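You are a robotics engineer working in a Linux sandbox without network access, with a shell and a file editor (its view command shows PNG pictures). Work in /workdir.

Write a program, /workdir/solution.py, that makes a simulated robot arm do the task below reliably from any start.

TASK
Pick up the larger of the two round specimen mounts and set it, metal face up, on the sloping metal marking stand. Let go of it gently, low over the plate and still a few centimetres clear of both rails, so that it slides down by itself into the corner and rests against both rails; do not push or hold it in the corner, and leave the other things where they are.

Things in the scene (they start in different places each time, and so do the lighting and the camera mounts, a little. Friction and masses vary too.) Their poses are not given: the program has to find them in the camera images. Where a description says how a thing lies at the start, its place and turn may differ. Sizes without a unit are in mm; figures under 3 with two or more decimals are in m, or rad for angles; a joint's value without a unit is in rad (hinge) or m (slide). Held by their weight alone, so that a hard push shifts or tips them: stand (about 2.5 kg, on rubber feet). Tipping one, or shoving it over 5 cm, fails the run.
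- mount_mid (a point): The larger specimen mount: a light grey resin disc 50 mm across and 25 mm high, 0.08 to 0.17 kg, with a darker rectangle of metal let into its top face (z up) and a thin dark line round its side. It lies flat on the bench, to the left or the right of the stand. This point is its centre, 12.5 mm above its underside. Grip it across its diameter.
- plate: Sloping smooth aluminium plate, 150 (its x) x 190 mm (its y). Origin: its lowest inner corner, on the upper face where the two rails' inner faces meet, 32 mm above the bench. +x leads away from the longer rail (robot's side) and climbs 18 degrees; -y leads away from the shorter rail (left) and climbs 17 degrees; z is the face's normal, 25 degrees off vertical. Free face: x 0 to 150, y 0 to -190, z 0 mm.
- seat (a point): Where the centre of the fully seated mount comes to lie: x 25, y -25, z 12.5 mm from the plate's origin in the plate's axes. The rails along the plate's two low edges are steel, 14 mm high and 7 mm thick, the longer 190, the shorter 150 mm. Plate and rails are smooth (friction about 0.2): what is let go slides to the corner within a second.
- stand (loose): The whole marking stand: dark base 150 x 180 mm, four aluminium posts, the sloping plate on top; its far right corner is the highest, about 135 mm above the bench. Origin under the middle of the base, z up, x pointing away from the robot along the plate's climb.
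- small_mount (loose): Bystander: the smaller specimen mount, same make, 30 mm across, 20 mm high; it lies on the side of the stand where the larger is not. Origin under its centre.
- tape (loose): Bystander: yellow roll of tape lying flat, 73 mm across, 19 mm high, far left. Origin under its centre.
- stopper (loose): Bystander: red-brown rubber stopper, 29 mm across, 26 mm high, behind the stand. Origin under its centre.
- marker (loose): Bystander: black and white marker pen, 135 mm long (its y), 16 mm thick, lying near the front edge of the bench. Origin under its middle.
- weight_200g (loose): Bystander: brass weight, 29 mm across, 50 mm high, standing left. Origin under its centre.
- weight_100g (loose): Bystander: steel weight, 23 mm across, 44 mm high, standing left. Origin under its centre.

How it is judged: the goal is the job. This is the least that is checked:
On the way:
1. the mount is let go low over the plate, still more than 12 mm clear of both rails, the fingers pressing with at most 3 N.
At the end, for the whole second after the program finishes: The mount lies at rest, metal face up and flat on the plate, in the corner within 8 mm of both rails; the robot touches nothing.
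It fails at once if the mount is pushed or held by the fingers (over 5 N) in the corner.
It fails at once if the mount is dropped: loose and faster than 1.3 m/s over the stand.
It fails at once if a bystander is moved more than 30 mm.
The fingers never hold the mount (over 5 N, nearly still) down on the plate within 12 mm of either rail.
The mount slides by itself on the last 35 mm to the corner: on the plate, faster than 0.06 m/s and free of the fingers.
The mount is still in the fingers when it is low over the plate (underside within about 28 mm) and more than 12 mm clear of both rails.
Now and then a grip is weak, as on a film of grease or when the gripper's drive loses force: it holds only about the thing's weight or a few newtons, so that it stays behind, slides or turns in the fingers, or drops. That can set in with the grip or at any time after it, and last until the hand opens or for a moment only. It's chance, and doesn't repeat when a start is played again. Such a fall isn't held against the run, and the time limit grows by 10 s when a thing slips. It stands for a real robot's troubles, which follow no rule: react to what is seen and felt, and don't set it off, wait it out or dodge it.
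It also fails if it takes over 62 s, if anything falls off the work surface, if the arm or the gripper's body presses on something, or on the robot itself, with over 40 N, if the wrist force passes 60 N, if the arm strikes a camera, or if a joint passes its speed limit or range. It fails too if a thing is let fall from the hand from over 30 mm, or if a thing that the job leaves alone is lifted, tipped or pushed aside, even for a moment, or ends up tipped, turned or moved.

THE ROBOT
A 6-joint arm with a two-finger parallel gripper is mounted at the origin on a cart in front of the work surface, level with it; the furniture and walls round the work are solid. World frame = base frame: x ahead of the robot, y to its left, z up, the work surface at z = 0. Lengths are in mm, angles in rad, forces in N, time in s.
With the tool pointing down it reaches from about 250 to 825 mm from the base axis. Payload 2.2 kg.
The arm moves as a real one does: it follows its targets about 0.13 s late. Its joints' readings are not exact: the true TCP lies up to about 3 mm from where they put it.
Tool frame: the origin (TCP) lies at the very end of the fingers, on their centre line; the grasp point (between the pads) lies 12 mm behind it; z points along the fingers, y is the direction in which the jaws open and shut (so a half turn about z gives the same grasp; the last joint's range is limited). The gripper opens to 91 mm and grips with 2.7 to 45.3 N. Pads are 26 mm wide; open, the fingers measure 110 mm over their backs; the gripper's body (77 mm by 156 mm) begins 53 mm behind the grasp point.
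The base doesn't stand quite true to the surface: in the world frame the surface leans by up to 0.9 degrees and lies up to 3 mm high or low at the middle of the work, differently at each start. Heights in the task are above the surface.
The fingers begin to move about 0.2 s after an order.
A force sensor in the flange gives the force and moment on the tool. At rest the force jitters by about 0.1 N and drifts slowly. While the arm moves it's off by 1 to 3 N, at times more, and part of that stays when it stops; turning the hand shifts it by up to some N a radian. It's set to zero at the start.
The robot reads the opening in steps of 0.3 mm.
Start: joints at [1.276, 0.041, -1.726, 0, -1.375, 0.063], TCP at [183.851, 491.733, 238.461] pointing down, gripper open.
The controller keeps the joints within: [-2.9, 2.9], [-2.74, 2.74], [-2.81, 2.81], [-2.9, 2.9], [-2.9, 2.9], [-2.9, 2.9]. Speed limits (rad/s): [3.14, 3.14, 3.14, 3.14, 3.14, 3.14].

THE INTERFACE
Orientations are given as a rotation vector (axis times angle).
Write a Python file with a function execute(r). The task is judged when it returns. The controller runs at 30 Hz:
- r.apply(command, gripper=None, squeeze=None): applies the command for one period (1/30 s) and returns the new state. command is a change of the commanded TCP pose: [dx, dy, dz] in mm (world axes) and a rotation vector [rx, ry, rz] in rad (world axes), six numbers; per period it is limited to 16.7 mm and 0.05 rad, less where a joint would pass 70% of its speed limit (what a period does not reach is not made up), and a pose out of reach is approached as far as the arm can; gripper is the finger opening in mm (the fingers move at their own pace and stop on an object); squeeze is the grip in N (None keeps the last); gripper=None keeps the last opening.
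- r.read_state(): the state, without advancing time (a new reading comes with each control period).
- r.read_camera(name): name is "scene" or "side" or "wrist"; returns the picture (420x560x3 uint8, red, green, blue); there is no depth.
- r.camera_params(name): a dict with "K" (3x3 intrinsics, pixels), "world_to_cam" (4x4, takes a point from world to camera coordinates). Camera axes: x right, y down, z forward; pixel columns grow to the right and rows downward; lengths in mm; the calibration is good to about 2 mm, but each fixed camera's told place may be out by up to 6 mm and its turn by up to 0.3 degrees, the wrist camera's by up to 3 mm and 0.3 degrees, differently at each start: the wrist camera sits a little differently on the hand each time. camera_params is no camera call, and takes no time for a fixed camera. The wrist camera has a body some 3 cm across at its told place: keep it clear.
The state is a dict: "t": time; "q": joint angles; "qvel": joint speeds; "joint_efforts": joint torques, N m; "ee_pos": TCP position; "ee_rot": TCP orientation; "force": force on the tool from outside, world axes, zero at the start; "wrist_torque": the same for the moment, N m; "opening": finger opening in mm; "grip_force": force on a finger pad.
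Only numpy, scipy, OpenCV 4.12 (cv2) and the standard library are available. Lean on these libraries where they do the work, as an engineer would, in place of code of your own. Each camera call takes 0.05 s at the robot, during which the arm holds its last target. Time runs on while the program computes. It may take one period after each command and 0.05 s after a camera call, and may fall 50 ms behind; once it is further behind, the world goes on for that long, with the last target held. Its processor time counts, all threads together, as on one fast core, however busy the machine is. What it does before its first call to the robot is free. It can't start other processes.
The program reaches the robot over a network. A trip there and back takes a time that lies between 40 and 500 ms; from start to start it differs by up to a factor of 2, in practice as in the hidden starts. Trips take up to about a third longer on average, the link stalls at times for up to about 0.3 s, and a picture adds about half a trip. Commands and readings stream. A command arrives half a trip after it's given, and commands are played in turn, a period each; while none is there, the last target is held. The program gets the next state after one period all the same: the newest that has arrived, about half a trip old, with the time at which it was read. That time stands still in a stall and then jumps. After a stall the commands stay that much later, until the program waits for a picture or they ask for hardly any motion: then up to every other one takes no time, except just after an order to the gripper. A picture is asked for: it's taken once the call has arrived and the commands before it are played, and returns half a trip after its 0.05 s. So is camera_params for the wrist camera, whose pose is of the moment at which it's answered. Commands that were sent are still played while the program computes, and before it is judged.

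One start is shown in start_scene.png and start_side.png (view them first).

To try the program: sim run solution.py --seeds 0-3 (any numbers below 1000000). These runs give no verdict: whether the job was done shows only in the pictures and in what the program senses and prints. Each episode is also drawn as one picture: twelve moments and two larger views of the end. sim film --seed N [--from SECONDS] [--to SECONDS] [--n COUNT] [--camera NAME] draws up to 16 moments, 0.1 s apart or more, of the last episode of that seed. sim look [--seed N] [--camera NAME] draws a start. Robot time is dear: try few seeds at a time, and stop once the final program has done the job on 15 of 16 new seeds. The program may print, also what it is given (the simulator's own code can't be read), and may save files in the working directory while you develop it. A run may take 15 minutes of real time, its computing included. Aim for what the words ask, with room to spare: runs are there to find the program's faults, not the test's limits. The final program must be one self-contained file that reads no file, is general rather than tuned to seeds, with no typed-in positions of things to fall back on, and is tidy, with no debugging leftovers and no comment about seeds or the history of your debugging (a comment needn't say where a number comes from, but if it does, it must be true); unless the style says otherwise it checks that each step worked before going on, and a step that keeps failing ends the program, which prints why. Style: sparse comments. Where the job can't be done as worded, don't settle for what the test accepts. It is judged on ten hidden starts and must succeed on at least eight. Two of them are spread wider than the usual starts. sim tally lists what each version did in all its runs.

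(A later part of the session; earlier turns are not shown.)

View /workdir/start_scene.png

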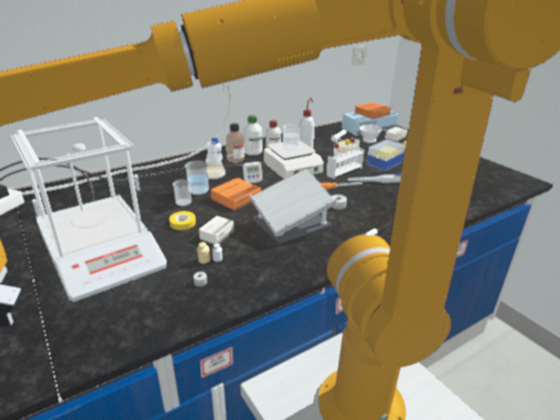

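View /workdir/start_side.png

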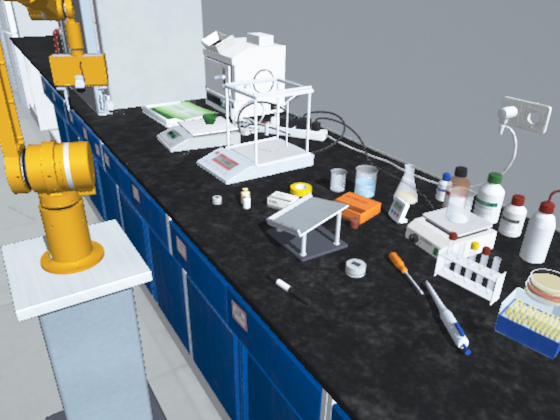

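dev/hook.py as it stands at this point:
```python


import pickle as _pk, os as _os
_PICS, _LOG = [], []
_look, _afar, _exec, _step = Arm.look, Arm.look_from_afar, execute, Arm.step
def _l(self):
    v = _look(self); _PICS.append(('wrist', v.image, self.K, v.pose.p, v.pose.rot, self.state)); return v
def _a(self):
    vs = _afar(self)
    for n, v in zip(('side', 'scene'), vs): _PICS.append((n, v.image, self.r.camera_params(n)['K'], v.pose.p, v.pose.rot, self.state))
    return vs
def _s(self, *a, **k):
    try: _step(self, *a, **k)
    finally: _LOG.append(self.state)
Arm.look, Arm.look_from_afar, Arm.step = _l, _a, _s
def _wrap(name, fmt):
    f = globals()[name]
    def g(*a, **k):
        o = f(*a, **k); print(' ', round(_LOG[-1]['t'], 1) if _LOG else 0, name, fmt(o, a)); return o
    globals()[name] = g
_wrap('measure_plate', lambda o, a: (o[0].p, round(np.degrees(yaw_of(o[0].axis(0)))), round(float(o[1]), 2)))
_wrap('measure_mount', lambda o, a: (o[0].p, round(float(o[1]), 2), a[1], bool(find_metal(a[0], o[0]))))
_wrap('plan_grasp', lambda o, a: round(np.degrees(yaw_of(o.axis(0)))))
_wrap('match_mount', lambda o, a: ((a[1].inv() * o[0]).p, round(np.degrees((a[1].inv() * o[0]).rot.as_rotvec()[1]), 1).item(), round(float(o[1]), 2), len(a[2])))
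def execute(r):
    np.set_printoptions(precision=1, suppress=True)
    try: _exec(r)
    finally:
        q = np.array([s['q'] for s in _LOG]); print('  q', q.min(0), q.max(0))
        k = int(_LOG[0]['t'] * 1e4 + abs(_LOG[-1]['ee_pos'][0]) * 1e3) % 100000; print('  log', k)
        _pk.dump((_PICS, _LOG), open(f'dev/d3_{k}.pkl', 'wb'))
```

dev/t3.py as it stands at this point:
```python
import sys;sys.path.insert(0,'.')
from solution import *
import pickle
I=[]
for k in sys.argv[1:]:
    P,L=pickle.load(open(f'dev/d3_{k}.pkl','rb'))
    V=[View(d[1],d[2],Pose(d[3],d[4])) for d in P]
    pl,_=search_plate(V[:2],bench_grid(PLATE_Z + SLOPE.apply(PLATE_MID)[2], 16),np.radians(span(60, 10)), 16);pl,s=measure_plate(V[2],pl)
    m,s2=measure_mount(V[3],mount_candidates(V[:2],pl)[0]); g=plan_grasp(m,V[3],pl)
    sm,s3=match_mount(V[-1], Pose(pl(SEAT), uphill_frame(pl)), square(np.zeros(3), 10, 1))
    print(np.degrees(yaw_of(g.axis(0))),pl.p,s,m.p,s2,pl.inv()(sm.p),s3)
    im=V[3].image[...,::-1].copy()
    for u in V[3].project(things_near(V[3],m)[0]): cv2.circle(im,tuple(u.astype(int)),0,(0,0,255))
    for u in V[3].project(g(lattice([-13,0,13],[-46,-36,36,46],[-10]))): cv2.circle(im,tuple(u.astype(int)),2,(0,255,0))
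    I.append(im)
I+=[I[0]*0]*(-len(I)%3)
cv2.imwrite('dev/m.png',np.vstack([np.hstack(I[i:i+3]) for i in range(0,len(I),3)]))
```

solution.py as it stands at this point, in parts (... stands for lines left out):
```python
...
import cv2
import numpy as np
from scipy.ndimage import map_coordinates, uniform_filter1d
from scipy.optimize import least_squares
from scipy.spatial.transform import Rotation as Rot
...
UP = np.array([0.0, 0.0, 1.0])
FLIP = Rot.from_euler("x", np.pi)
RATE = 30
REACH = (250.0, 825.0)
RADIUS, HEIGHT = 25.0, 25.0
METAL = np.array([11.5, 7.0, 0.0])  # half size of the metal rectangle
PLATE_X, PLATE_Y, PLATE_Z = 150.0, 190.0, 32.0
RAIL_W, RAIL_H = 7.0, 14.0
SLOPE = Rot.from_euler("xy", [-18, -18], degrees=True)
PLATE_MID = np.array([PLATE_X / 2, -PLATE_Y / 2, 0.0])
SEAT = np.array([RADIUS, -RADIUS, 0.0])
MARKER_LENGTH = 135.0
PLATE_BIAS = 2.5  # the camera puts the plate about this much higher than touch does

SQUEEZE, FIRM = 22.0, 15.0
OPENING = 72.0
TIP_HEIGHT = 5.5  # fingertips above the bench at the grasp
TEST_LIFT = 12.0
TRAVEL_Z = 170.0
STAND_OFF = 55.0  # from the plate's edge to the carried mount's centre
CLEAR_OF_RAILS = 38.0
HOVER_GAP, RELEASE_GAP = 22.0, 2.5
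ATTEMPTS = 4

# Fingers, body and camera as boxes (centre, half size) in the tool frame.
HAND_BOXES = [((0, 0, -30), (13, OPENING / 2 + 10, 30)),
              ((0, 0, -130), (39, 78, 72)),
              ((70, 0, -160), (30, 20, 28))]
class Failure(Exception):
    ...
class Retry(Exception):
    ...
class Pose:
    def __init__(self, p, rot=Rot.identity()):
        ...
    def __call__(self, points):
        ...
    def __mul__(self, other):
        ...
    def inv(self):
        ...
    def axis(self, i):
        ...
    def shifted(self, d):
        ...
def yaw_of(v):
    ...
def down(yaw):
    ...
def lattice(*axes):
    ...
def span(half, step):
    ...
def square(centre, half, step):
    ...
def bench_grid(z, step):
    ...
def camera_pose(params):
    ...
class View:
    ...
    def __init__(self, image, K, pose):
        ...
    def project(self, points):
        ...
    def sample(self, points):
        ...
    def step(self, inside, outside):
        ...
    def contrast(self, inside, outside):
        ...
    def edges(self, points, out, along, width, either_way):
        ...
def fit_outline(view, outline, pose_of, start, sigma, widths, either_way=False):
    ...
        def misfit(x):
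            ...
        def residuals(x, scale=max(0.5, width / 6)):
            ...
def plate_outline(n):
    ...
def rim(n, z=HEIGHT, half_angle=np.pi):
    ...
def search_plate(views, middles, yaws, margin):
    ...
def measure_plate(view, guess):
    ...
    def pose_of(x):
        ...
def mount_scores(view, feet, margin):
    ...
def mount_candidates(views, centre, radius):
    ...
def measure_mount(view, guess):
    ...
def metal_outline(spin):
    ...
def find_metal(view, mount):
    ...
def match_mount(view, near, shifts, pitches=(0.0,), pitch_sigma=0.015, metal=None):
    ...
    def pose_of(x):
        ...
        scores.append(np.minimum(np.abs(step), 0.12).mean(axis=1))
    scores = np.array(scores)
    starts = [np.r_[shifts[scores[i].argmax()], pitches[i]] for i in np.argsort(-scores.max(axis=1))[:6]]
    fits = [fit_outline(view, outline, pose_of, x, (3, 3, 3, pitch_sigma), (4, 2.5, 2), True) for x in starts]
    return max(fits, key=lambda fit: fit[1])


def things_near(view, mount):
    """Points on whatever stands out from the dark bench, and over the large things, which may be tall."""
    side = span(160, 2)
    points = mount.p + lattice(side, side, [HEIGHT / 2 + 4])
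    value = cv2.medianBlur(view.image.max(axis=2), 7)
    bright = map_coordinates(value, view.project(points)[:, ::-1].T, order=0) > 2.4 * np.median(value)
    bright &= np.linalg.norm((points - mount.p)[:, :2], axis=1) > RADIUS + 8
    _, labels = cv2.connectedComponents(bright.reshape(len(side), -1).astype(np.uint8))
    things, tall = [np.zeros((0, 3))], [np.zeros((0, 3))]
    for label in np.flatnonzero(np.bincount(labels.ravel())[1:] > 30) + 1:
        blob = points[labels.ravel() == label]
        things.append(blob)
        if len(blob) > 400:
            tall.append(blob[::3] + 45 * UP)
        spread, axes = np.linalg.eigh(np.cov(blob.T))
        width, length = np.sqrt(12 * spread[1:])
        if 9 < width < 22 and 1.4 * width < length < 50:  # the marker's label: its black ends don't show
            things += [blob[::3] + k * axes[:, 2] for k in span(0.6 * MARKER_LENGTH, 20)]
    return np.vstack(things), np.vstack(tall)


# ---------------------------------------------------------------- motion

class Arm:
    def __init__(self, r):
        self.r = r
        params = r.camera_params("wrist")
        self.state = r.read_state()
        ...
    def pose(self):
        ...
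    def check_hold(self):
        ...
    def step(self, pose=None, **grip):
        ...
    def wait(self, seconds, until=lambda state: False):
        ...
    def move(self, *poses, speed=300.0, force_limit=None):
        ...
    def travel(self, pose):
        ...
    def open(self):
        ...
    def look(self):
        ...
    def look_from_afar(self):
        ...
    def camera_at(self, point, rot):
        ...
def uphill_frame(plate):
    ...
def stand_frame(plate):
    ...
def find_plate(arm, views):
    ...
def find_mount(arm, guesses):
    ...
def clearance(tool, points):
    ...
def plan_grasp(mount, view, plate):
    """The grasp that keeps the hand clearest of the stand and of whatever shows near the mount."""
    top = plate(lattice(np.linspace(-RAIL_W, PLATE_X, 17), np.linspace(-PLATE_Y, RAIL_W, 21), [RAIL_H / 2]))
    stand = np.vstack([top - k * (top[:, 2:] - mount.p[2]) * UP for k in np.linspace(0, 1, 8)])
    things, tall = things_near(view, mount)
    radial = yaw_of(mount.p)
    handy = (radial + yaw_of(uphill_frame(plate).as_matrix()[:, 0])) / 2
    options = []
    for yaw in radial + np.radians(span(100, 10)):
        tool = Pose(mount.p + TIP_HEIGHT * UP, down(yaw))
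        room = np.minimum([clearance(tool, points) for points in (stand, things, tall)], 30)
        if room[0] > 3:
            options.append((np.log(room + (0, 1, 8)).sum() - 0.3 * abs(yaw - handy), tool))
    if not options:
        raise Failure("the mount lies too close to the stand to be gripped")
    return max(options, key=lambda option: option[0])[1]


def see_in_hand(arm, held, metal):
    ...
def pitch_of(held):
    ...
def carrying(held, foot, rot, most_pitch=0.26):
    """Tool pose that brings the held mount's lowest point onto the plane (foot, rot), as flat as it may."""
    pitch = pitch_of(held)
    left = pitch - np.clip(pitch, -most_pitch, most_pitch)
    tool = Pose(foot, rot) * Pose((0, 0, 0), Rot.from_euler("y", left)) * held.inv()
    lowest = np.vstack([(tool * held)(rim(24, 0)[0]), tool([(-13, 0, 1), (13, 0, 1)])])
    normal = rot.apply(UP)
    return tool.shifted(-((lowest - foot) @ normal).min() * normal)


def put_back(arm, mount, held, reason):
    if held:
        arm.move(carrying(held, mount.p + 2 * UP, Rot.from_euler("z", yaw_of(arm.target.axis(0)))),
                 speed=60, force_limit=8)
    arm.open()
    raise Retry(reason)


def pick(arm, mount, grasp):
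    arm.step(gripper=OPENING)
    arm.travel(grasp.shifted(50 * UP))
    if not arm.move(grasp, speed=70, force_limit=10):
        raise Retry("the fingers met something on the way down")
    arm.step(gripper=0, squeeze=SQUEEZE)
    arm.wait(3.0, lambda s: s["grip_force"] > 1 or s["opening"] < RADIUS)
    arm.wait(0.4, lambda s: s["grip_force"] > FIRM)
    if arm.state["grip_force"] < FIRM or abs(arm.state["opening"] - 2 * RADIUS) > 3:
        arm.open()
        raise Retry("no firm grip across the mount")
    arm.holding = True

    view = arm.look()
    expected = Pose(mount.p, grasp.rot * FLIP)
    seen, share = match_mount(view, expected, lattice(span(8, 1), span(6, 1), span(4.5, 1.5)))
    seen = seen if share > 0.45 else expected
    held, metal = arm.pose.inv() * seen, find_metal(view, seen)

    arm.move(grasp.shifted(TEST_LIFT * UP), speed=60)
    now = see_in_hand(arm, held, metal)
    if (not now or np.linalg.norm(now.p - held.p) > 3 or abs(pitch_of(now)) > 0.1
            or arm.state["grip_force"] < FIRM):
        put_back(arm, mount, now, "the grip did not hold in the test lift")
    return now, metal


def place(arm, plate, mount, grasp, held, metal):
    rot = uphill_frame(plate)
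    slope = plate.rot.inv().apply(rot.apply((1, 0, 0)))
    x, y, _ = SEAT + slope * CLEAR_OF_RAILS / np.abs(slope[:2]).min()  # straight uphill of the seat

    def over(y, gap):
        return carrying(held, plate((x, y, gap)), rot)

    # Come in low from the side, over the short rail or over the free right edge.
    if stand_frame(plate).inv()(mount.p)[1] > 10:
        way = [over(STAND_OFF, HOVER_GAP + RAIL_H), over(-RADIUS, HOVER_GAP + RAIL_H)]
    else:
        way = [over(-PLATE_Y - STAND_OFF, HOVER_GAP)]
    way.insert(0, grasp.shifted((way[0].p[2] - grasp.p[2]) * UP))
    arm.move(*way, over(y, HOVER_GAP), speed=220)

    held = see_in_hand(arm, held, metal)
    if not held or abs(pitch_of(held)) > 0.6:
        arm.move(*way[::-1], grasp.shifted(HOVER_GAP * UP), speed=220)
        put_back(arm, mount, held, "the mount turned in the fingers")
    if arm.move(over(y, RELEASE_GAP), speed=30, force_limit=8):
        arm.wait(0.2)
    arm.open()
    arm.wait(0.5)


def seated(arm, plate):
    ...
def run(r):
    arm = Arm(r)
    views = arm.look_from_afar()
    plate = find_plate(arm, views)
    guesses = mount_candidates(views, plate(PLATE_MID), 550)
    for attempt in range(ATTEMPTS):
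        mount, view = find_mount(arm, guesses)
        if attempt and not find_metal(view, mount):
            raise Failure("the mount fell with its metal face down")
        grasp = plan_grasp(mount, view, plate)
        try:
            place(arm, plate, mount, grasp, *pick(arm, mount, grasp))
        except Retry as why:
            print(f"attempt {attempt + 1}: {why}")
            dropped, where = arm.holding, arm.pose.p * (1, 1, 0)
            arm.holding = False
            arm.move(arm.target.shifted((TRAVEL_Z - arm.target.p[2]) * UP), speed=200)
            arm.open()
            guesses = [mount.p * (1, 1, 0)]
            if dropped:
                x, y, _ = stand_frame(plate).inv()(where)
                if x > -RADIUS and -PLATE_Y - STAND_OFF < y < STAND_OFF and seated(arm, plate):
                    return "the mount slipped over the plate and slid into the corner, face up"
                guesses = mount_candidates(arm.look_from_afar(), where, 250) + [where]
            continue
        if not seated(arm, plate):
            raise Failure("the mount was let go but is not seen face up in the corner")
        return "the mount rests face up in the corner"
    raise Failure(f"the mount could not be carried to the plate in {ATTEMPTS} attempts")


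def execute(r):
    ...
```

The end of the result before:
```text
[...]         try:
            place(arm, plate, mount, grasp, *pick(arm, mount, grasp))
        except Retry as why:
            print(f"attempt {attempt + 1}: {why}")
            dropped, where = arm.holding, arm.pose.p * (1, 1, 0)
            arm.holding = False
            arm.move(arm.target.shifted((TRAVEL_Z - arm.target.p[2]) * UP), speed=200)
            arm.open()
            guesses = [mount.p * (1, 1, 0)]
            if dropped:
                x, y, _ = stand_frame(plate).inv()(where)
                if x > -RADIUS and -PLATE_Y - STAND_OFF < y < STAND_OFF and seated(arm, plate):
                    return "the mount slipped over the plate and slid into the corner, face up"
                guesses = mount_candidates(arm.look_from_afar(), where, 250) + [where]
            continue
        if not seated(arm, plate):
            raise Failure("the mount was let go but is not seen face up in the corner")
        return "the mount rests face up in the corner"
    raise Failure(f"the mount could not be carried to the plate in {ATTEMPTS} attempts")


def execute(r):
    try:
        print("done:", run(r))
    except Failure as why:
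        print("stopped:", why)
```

```bash
cd /workdir; python3 - <<'E'
s=open('solution.py').read()
def rep(a,b):
    global s
    assert s.count(a)==1,a
    s=s.replace(a,b)
rep('''    radial = yaw_of(mount.p)
    handy = (radial + ''','''    handy = (yaw_of(mount.p) + ''')
rep("radial + np.radians(span(100, 10))","handy + np.radians(span(90, 10))")
rep("def over(y, gap):","def over(x, y, gap):")
rep('''    if stand_frame(plate).inv()(mount.p)[1] > 10:
        way = [over(STAND_OFF, HOVER_GAP + RAIL_H), over(-RADIUS, HOVER_GAP + RAIL_H)]
    else:
        way = [over(-PLATE_Y - STAND_OFF, HOVER_GAP)]
''','''    ahead, left, _ = stand_frame(plate).inv()(mount.p)
    entry = np.clip(ahead - RADIUS, x, PLATE_X - RADIUS)
    if left > 10:
        way = [over(entry, STAND_OFF, HOVER_GAP + RAIL_H), over(x, -RADIUS, HOVER_GAP + RAIL_H)]
    else:
        way = [over(entry, -PLATE_Y - STAND_OFF, HOVER_GAP)]
''')
rep("over(y, HOVER_GAP)","over(x, y, HOVER_GAP)")
rep("over(y, RELEASE_GAP)","over(x, y, RELEASE_GAP)")
rep('''    left = pitch - np.clip''','''    rest = pitch - np.clip''')
rep('Rot.from_euler("y", left)','Rot.from_euler("y", rest)')
open('solution.py','w').write(s)
E
sim run solution.py --seeds 100-107
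```

```text
seed 100: ran (24.43 s, 0.17 s of it while the program computed)
  peaks (forces smoothed over 0.04 s; joint_speed as a share of its limit): {'wrist_N': 2.15, 'joint_speed': 0.36}
  printed:
    done: the mount rests face up in the corner
seed 101: ran (23.65 s, 0.2 s of it while the program computed)
  peaks (forces smoothed over 0.04 s; joint_speed as a share of its limit): {'wrist_N': 2.25, 'joint_speed': 0.32}
  printed:
    done: the mount rests face up in the corner
seed 102: ran (33.42 s, 0.41 s of it while the program computed)
  peaks (forces smoothed over 0.04 s; joint_speed as a share of its limit): {'wrist_N': 1.98, 'joint_speed': 0.51}
  printed:
    attempt 1: the grip did not hold in the test lift
    done: the mount rests face up in the corner
seed 103: ran (21.89 s, 0.2 s of it while the program computed)
  peaks (forces smoothed over 0.04 s; joint_speed as a share of its limit): {'wrist_N': 1.84, 'joint_speed': 0.33}
  printed:
    done: the mount rests face up in the corner
seed 104: ran (25.32 s, 0.17 s of it while the program computed)
  peaks (forces smoothed over 0.04 s; joint_speed as a share of its limit): {'wrist_N': 1.88, 'joint_speed': 0.29}
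  printed:
    done: the mount rests face up in the corner
seed 105: ran (21.98 s, 0.23 s of it while the program computed)
  peaks (forces smoothed over 0.04 s; joint_speed as a share of its limit): {'wrist_N': 1.67, 'joint_speed': 0.42}
  printed:
    done: the mount rests face up in the corner
seed 106: stopped at 10.16 s: the arm or the gripper's body pressed on something with over 40 N (gripper body/arm wrist3 on analytical_balance_c8) (10.16 s, 0.24 s of it while the program computed)
  peaks (forces smoothed over 0.04 s; joint_speed as a share of its limit): {'wrist_N': 43.36, 'joint_speed': 0.29}
seed 107: ran (24.87 s, 0.21 s of it while the program computed)
  peaks (forces smoothed over 0.04 s; joint_speed as a share of its limit): {'wrist_N': 3.4, 'joint_speed': 0.32}
  printed:
    done: the mount rests face up in the corner
seed 100 drawn, picture: /workdir/pics/film_32_100.png
seed 101 drawn, picture: /workdir/pics/film_32_101.png
seed 102 drawn, picture: /workdir/pics/film_32_102.png
seed 103 drawn, picture: /workdir/pics/film_32_103.png
seed 104 drawn, picture: /workdir/pics/film_32_104.png
seed 105 drawn, picture: /workdir/pics/film_32_105.png
seed 106 drawn, picture: /workdir/pics/film_32_106.png
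seed 107 drawn, picture: /workdir/pics/film_32_107.png
8 run
```

View /workdir/pics/film_32_106.png

```bash
cd /workdir; sim film --seed 102 --from 11.5 --to 16 --n 16 --camera wrist; sim film --seed 106 --from 7 --to 10.1 --n 12 --camera wrist
```

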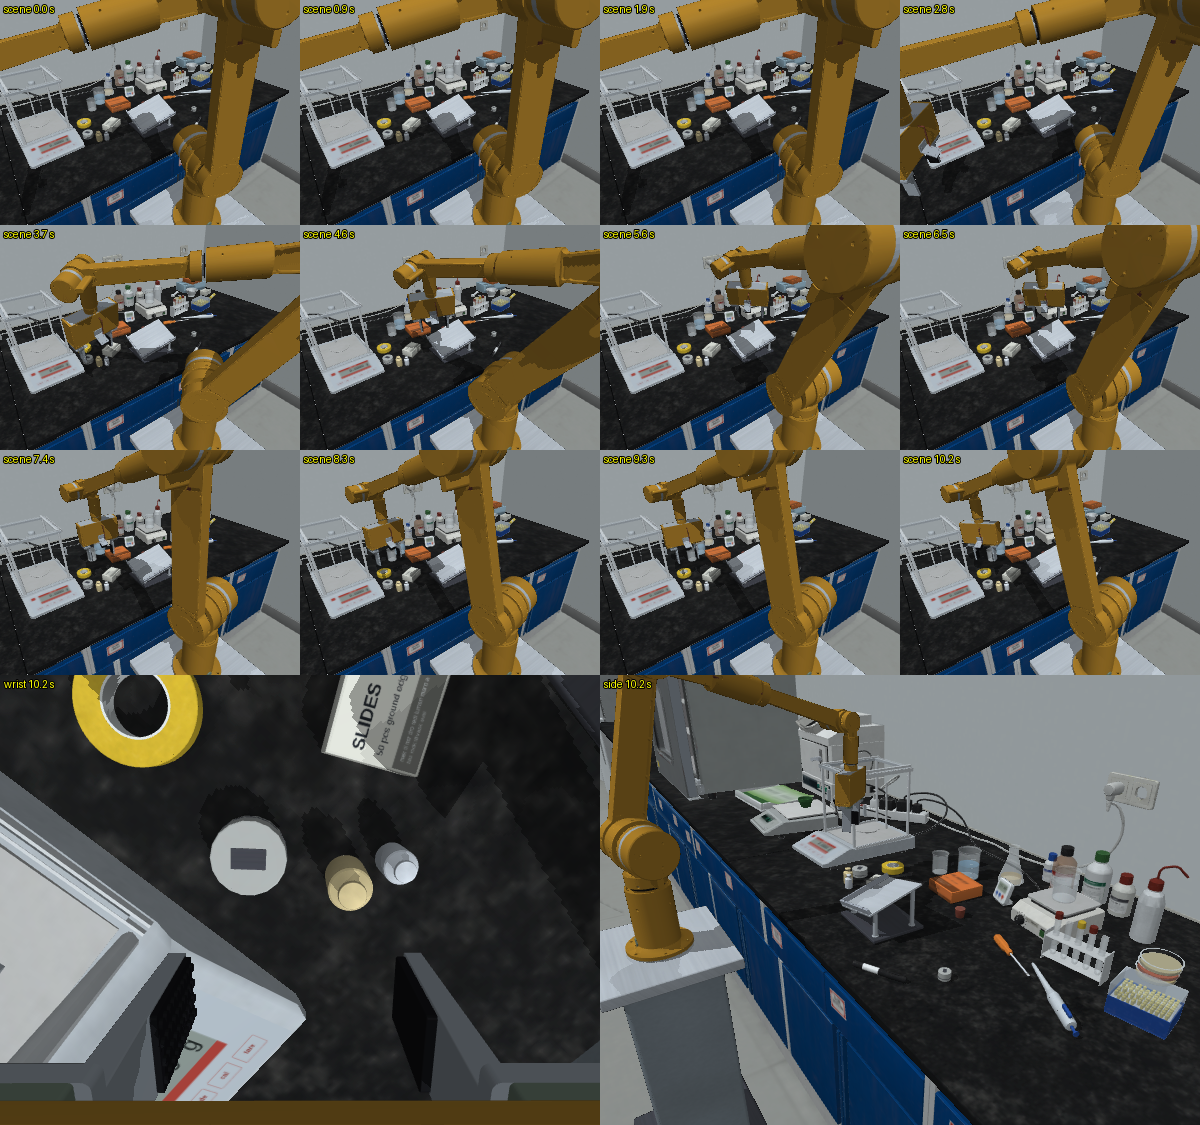

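```text
picture: /workdir/pics/part_2_102.png
picture: /workdir/pics/part_3_106.png
```

View /workdir/pics/part_2_102.png

View /workdir/pics/part_3_106.png

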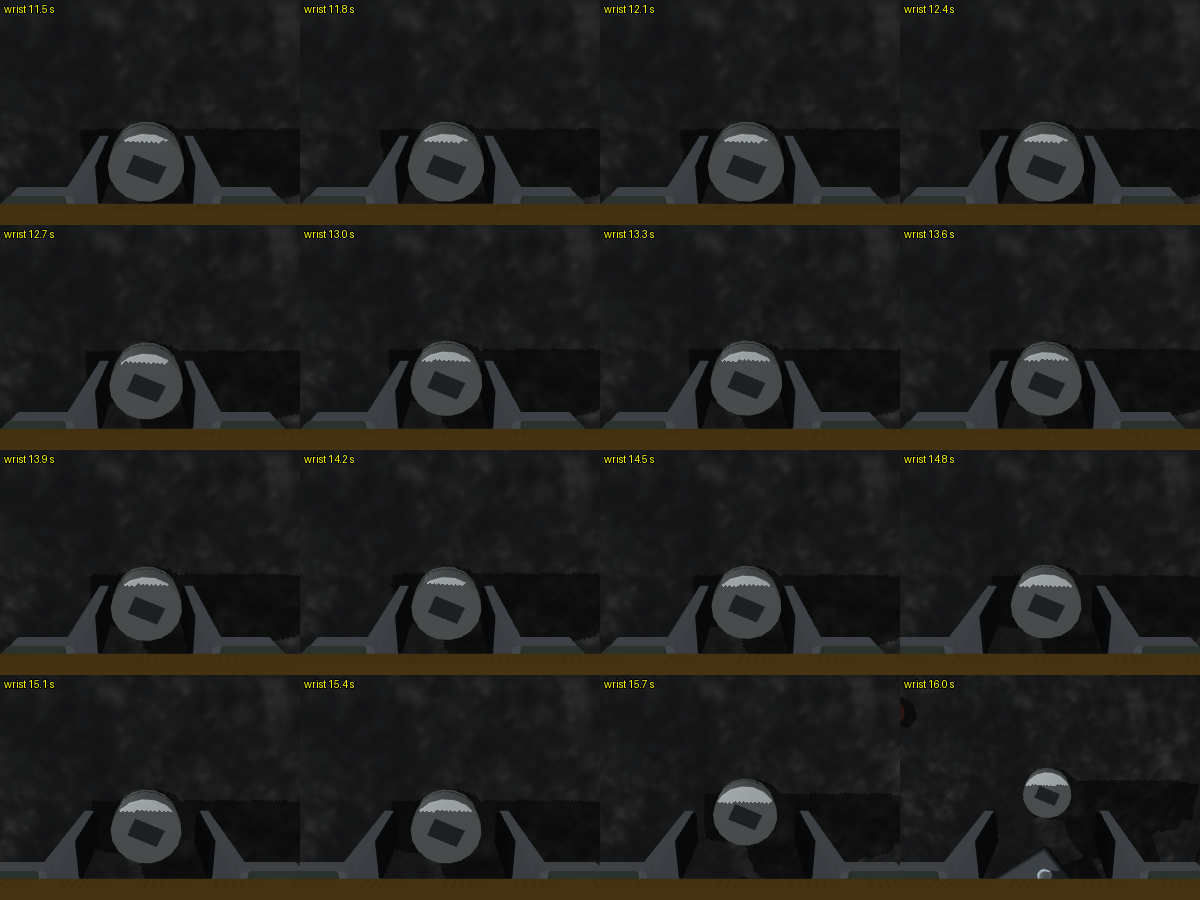

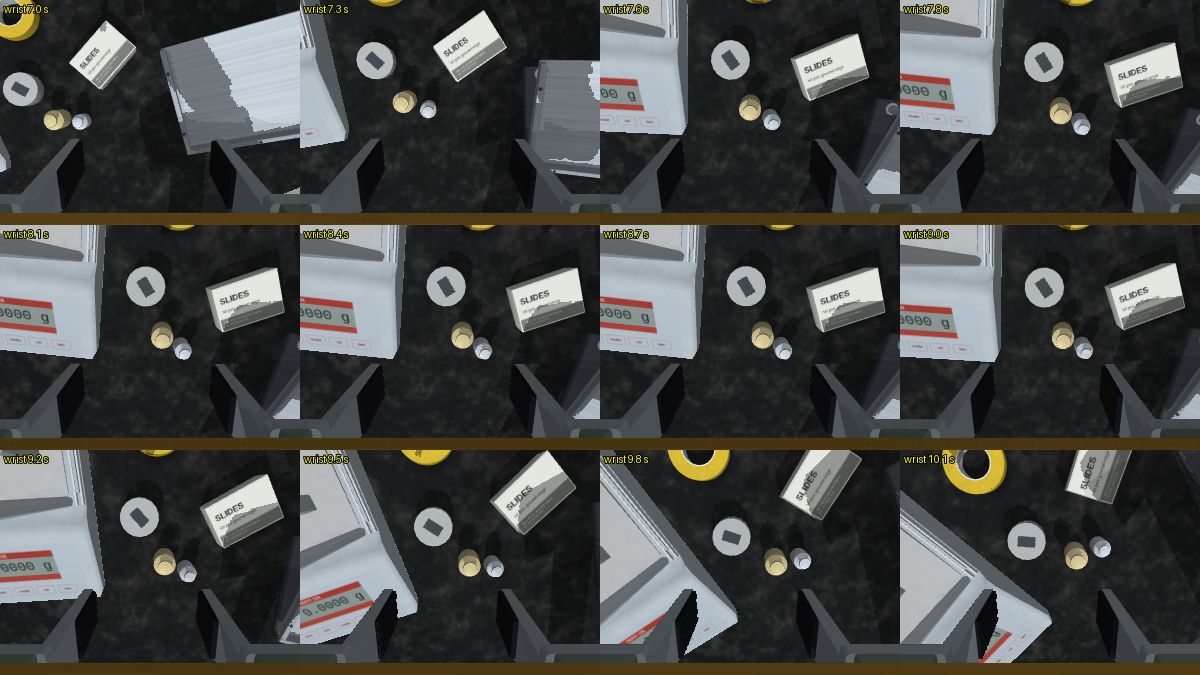

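```bash
cd /workdir; python3 - <<'E'
s=open('solution.py').read()
def rep(a,b):
    global s
    assert s.count(a)==1,a
    s=s.replace(a,b)
def between(a,b,new):
    global s
    i,j=s.index(a),s.index(b); s=s[:i]+new+s[j:]
rep("OPENING = 72.0","OPENING = 68.0")
rep("CLEAR_OF_RAILS = 38.0\n","TURNING_ROOM = 120.0\nCLEAR_OF_RAILS = 38.0\n")
between("def things_near","# ---------------------------------------------------------------- motion",'''def things_near(view, mount):
    """Points on what stands out from the dark bench: all things, and those so large that they may be tall."""
    side = span(160, 2)
    points = mount.p + lattice(side, side, [HEIGHT])
    value = cv2.medianBlur(view.image.max(axis=2), 7)
    seen = map_coordinates(value, view.project(points)[:, ::-1].T, order=0, mode="nearest")
    bright = (seen > 2.3 * np.median(value)) & (np.linalg.norm((points - mount.p)[:, :2], axis=1) > RADIUS + 8)
    _, labels = cv2.connectedComponents(bright.reshape(len(side), -1).astype(np.uint8))
    things, tall = [np.zeros((0, 3))], [np.zeros((0, 3))]
    for label in np.flatnonzero(np.bincount(labels.ravel())[1:] > 30) + 1:
        blob = points[labels.ravel() == label]
        things.append(blob)
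        floor = blob[:, 0].max() < mount.p[0] - 50
        if len(blob) > 2200 and not floor:
            tall += [blob[::3] + height * UP for height in (60, 140)]
        spread, axes = np.linalg.eigh(np.cov(blob.T))
        width, length = np.sqrt(12 * spread[1:])
        if 9 < width < 22 and 1.4 * width < length < 50:  # the marker's label: its black ends don't show
            things += [blob[::3] + k * axes[:, 2] for k in span(0.6 * MARKER_LENGTH, 20)]
    return np.vstack(things), np.vstack(tall)


''')
rep('''    """The grasp that keeps the hand clearest of the stand and of whatever shows near the mount."""''','''    """The grasp with the most room round the hand, and the step aside that gives it room to turn."""''')
rep("np.log(room + (0, 1, 8)).sum()","np.log(room + (0, 1, 1)).sum()")
rep('''    return max(options, key=lambda option: option[0])[1]
''','''    aside = np.zeros(3)
    if len(tall):
        away = min((mount.p - tall) * (1, 1, 0), key=np.linalg.norm)
        aside = away * max(0, TURNING_ROOM / np.linalg.norm(away) - 1)
    return max(options, key=lambda option: option[0])[1], aside
''')
rep("def pick(arm, mount, grasp):","def pick(arm, mount, grasp, aside):")
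rep('''    arm.travel(grasp.shifted(50 * UP))
''','''    above = grasp.shifted((arm.target.p[2] - grasp.p[2]) * UP)
    arm.move(arm.target.shifted(aside), above.shifted(aside), above, grasp.shifted(50 * UP))
''')
rep("def place(arm, plate, mount, grasp, held, metal):","def place(arm, plate, mount, grasp, aside, held, metal):")
rep('''    way.insert(0, grasp.shifted((way[0].p[2] - grasp.p[2]) * UP))
''','''    lifted = grasp.shifted((way[0].p[2] - grasp.p[2]) * UP)
    way = [lifted, lifted.shifted(aside), *way]
''')
rep("grasp = plan_grasp(","grasp, aside = plan_grasp(")
rep("place(arm, plate, mount, grasp, *pick(arm, mount, grasp))","place(arm, plate, mount, grasp, aside, *pick(arm, mount, grasp, aside))")
rep('''            arm.move(arm.target.shifted((TRAVEL_Z - arm.target.p[2]) * UP), speed=200)
''','''            raised = arm.target.shifted(max(0, TRAVEL_Z - arm.target.p[2]) * UP)
            arm.move(raised, raised.shifted(aside), speed=200)
''')
open('solution.py','w').write(s)
h=open('dev/hook.py').read().replace("round(np.degrees(yaw_of(o.axis(0))))","(round(np.degrees(yaw_of(o[0].axis(0)))), o[1])");open('dev/hook.py','w').write(h)
t=open('dev/t3.py').read().replace("g=plan_grasp(m,V[3],pl)","g,aside=plan_grasp(m,V[3],pl);print('aside',aside.round(),[round(clearance(g,c),1) for c in things_near(V[3],m)])").replace("mount_candidates(V[:2],pl)","mount_candidates(V[:2],pl(PLATE_MID),550)").replace("-46,-36,36,46","-44,-34,34,44").replace("    I.append(im)","    for u in V[3].project(things_near(V[3],m)[1]*(1,1,0)+(m.p[2]+25)*UP): cv2.circle(im,tuple(u.astype(int)),1,(255,0,0))\n    I.append(im)");open('dev/t3.py','w').write(t)
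E
cat solution.py dev/hook.py > dev/p3.py; sim run dev/p3.py --seeds 106 | tee dev/o.txt; python3 dev/t3.py $(grep ' log ' dev/o.txt | awk '{print $2}') 0 1 2 4 85544 87505 51567 3 | cut -c1-70
```

View /workdir/dev/m.png

```text
seed 106: stopped at 12.87 s: the arm or the gripper's body pressed on something with over 40 N (arm wrist1 on analytical_balance_c8) (12.87 s, 0.29 s of it while the program computed)
  peaks (forces smoothed over 0.04 s; joint_speed as a share of its limit): {'wrist_N': 1.32, 'joint_speed': 0.29}
  printed:
      4.8 measure_plate (array([451.9, -99.5,  35.9]), -2, 0.98)
      7.6 measure_mount (array([617.8, 108.7,   2.2]), 1.0, array([630., 105.,   0.]), True)
      7.6 plan_grasp (-89, array([  0., -56.,  -0.]))
      q [-0.1 -0.6 -2.3 -0.3 -1.4  0. ] [ 1.3  0.5 -1.5  0.  -1.   1.8]
      log 35564
seed 106 drawn, picture: /workdir/pics/film_33_106.png
1 run
aside [  0. -56.  -0.] [np.float64(11.9), np.float64(14.4)]
-88.79486481259997 [451.88566033 -99.54950798  35.93116158] 0.98333333
aside [0. 0. 0.] [np.float64(31.0), np.float64(inf)]
-97.61646486374431 [ 460.86453905 -161.93174493   34.95583882] 1.0 [ 4
aside [0. 0. 0.] [np.float64(29.5), np.float64(inf)]
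-142.30994452412904 [ 558.83798239 -113.59941186   32.91644259] 1.0 [ 
aside [0. 0. 0.] [np.float64(34.2), np.float64(inf)]
-1.446387095281244 [437.31068607 -84.85581734  36.60189283] 1.0 [ 430.
aside [0. 0. 0.] [np.float64(23.0), np.float64(inf)]
-61.35253222367786 [ 396.85697283 -148.75084549   32.20234516] 0.98333
aside [-33.  51.  -0.] [np.float64(29.3), np.float64(0.0)]
-23.258700324140165 [ 545.66365225 -138.57060783   38.32805659] 1.0 [5
aside [-11. -18.  -0.] [np.float64(50.2), np.float64(32.2)]
-85.85560834124064 [553.64636393 -93.48064798  35.85895079] 1.0 [ 564.
aside [0. 0. 0.] [np.float64(57.8), np.float64(inf)]
-32.73656258043948 [ 617.61507585 -177.9923843    33.58554042] 0.975 [
aside [0. 0. 0.] [np.float64(59.4), np.float64(inf)]
-9.161590520875796 [ 413.97773259 -212.57840717   35.29660079] 1.0 [ 4
```

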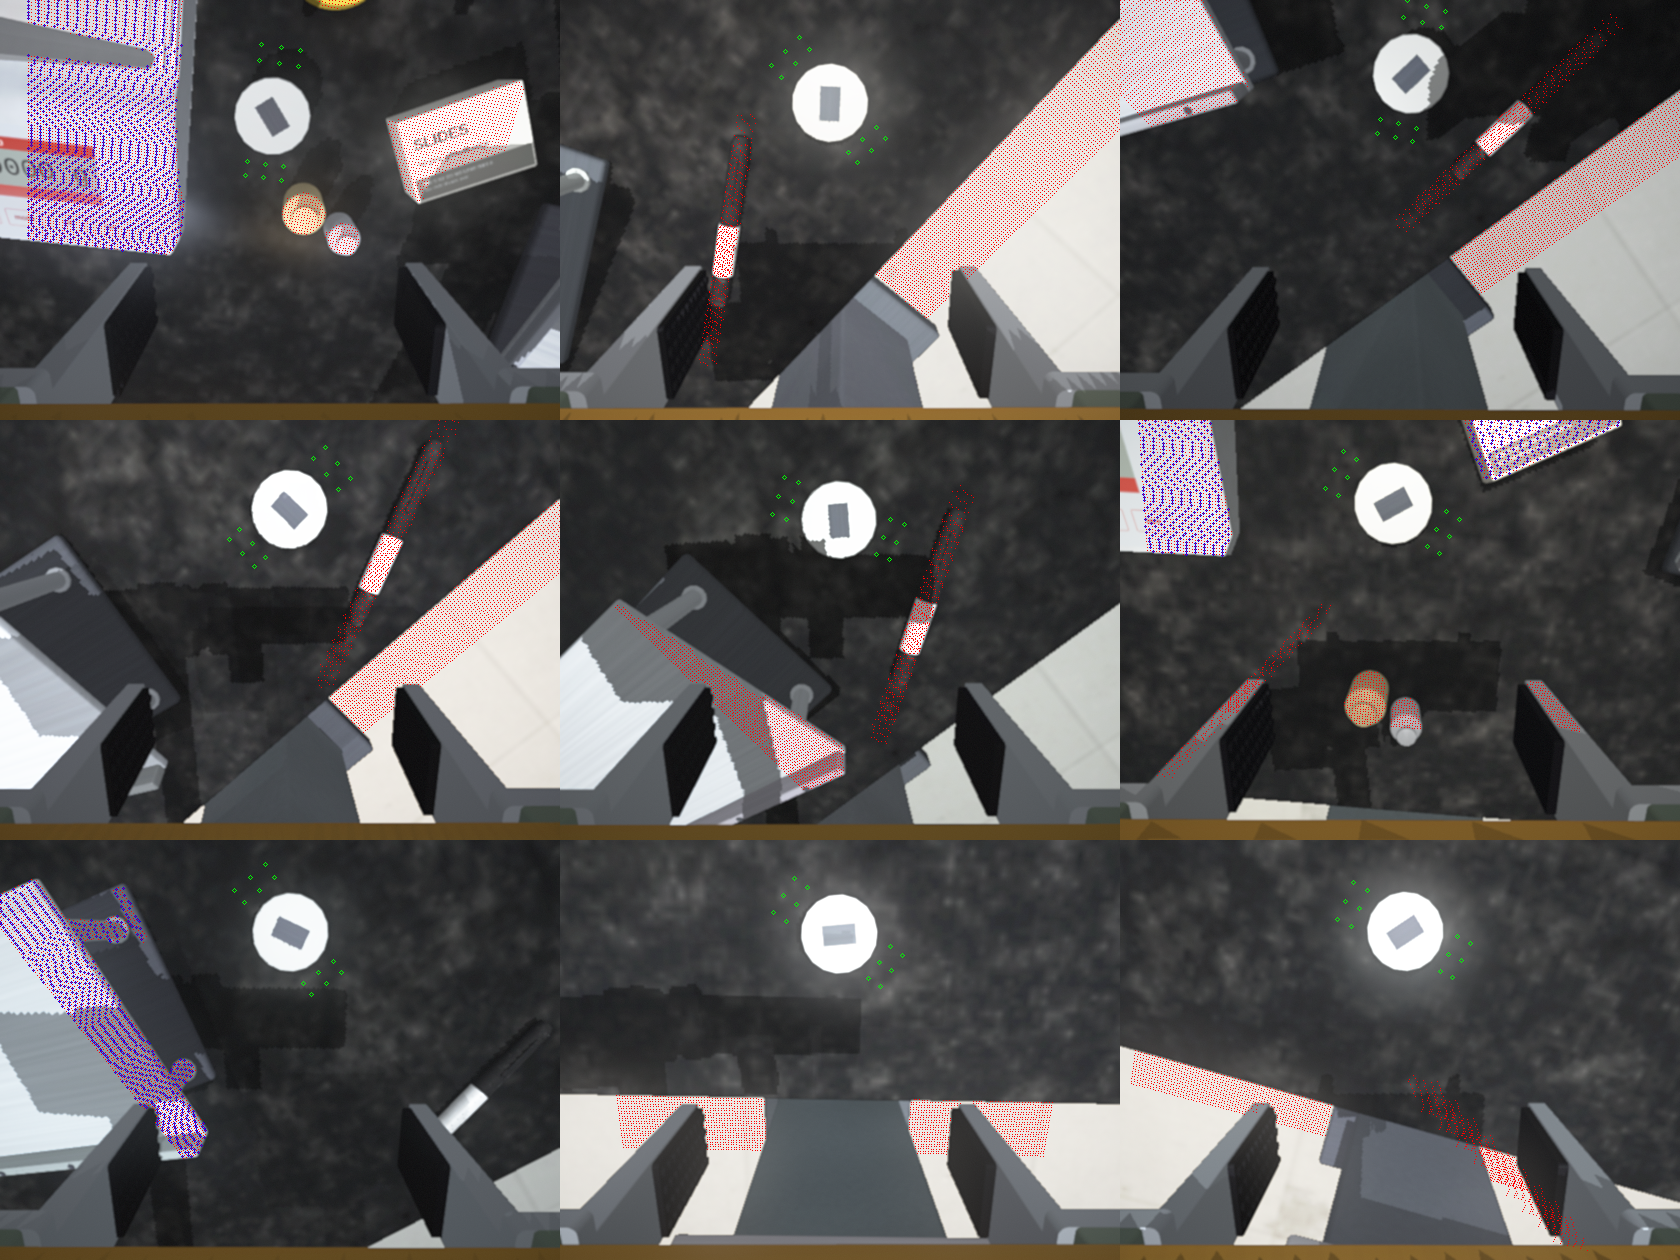

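```bash
cd /workdir; python3 - <<'E'
import pickle,numpy as np,cv2
P,L=pickle.load(open('dev/d3_35564.pkl','rb'))
for s in L[-24::3]: print(round(s['t'],2),s['ee_pos'].round(1),s['q'].round(2))
cv2.imwrite('dev/e.png',np.hstack([cv2.resize(P[0][1][50:230,160:340,::-1],None,fx=4.5,fy=4.5,interpolation=cv2.INTER_CUBIC),cv2.resize(P[1][1][110:320,0:210,::-1],(810,810),interpolation=cv2.INTER_CUBIC)]))
E
sim film --seed 106 --from 12.6 --to 12.9 --n 2 --camera scene
```

View /workdir/pics/film_33_106.png

View /workdir/dev/e.png

```text
11.9 [618.9 106.8  65.1] [ 0.22  0.44 -1.61  0.   -1.09  1.78]
11.97 [618.7 107.5  61.7] [ 0.22  0.44 -1.61  0.   -1.09  1.78]
12.09 [618.8 108.7  59.8] [ 0.23  0.45 -1.61  0.   -1.08  1.78]
12.16 [618.8 109.1  58.4] [ 0.23  0.45 -1.61  0.   -1.08  1.78]
12.34 [618.3 109.6  49.3] [ 0.23  0.46 -1.62  0.   -1.07  1.78]
12.44 [618.1 109.3  42.2] [ 0.23  0.47 -1.62 -0.   -1.05  1.78]
12.53 [617.9 109.2  36.2] [ 0.23  0.47 -1.62 -0.   -1.04  1.78]
12.62 [617.9 109.2  29.1] [ 0.23  0.48 -1.63 -0.   -1.03  1.78]
picture: /workdir/pics/part_4_106.png
```

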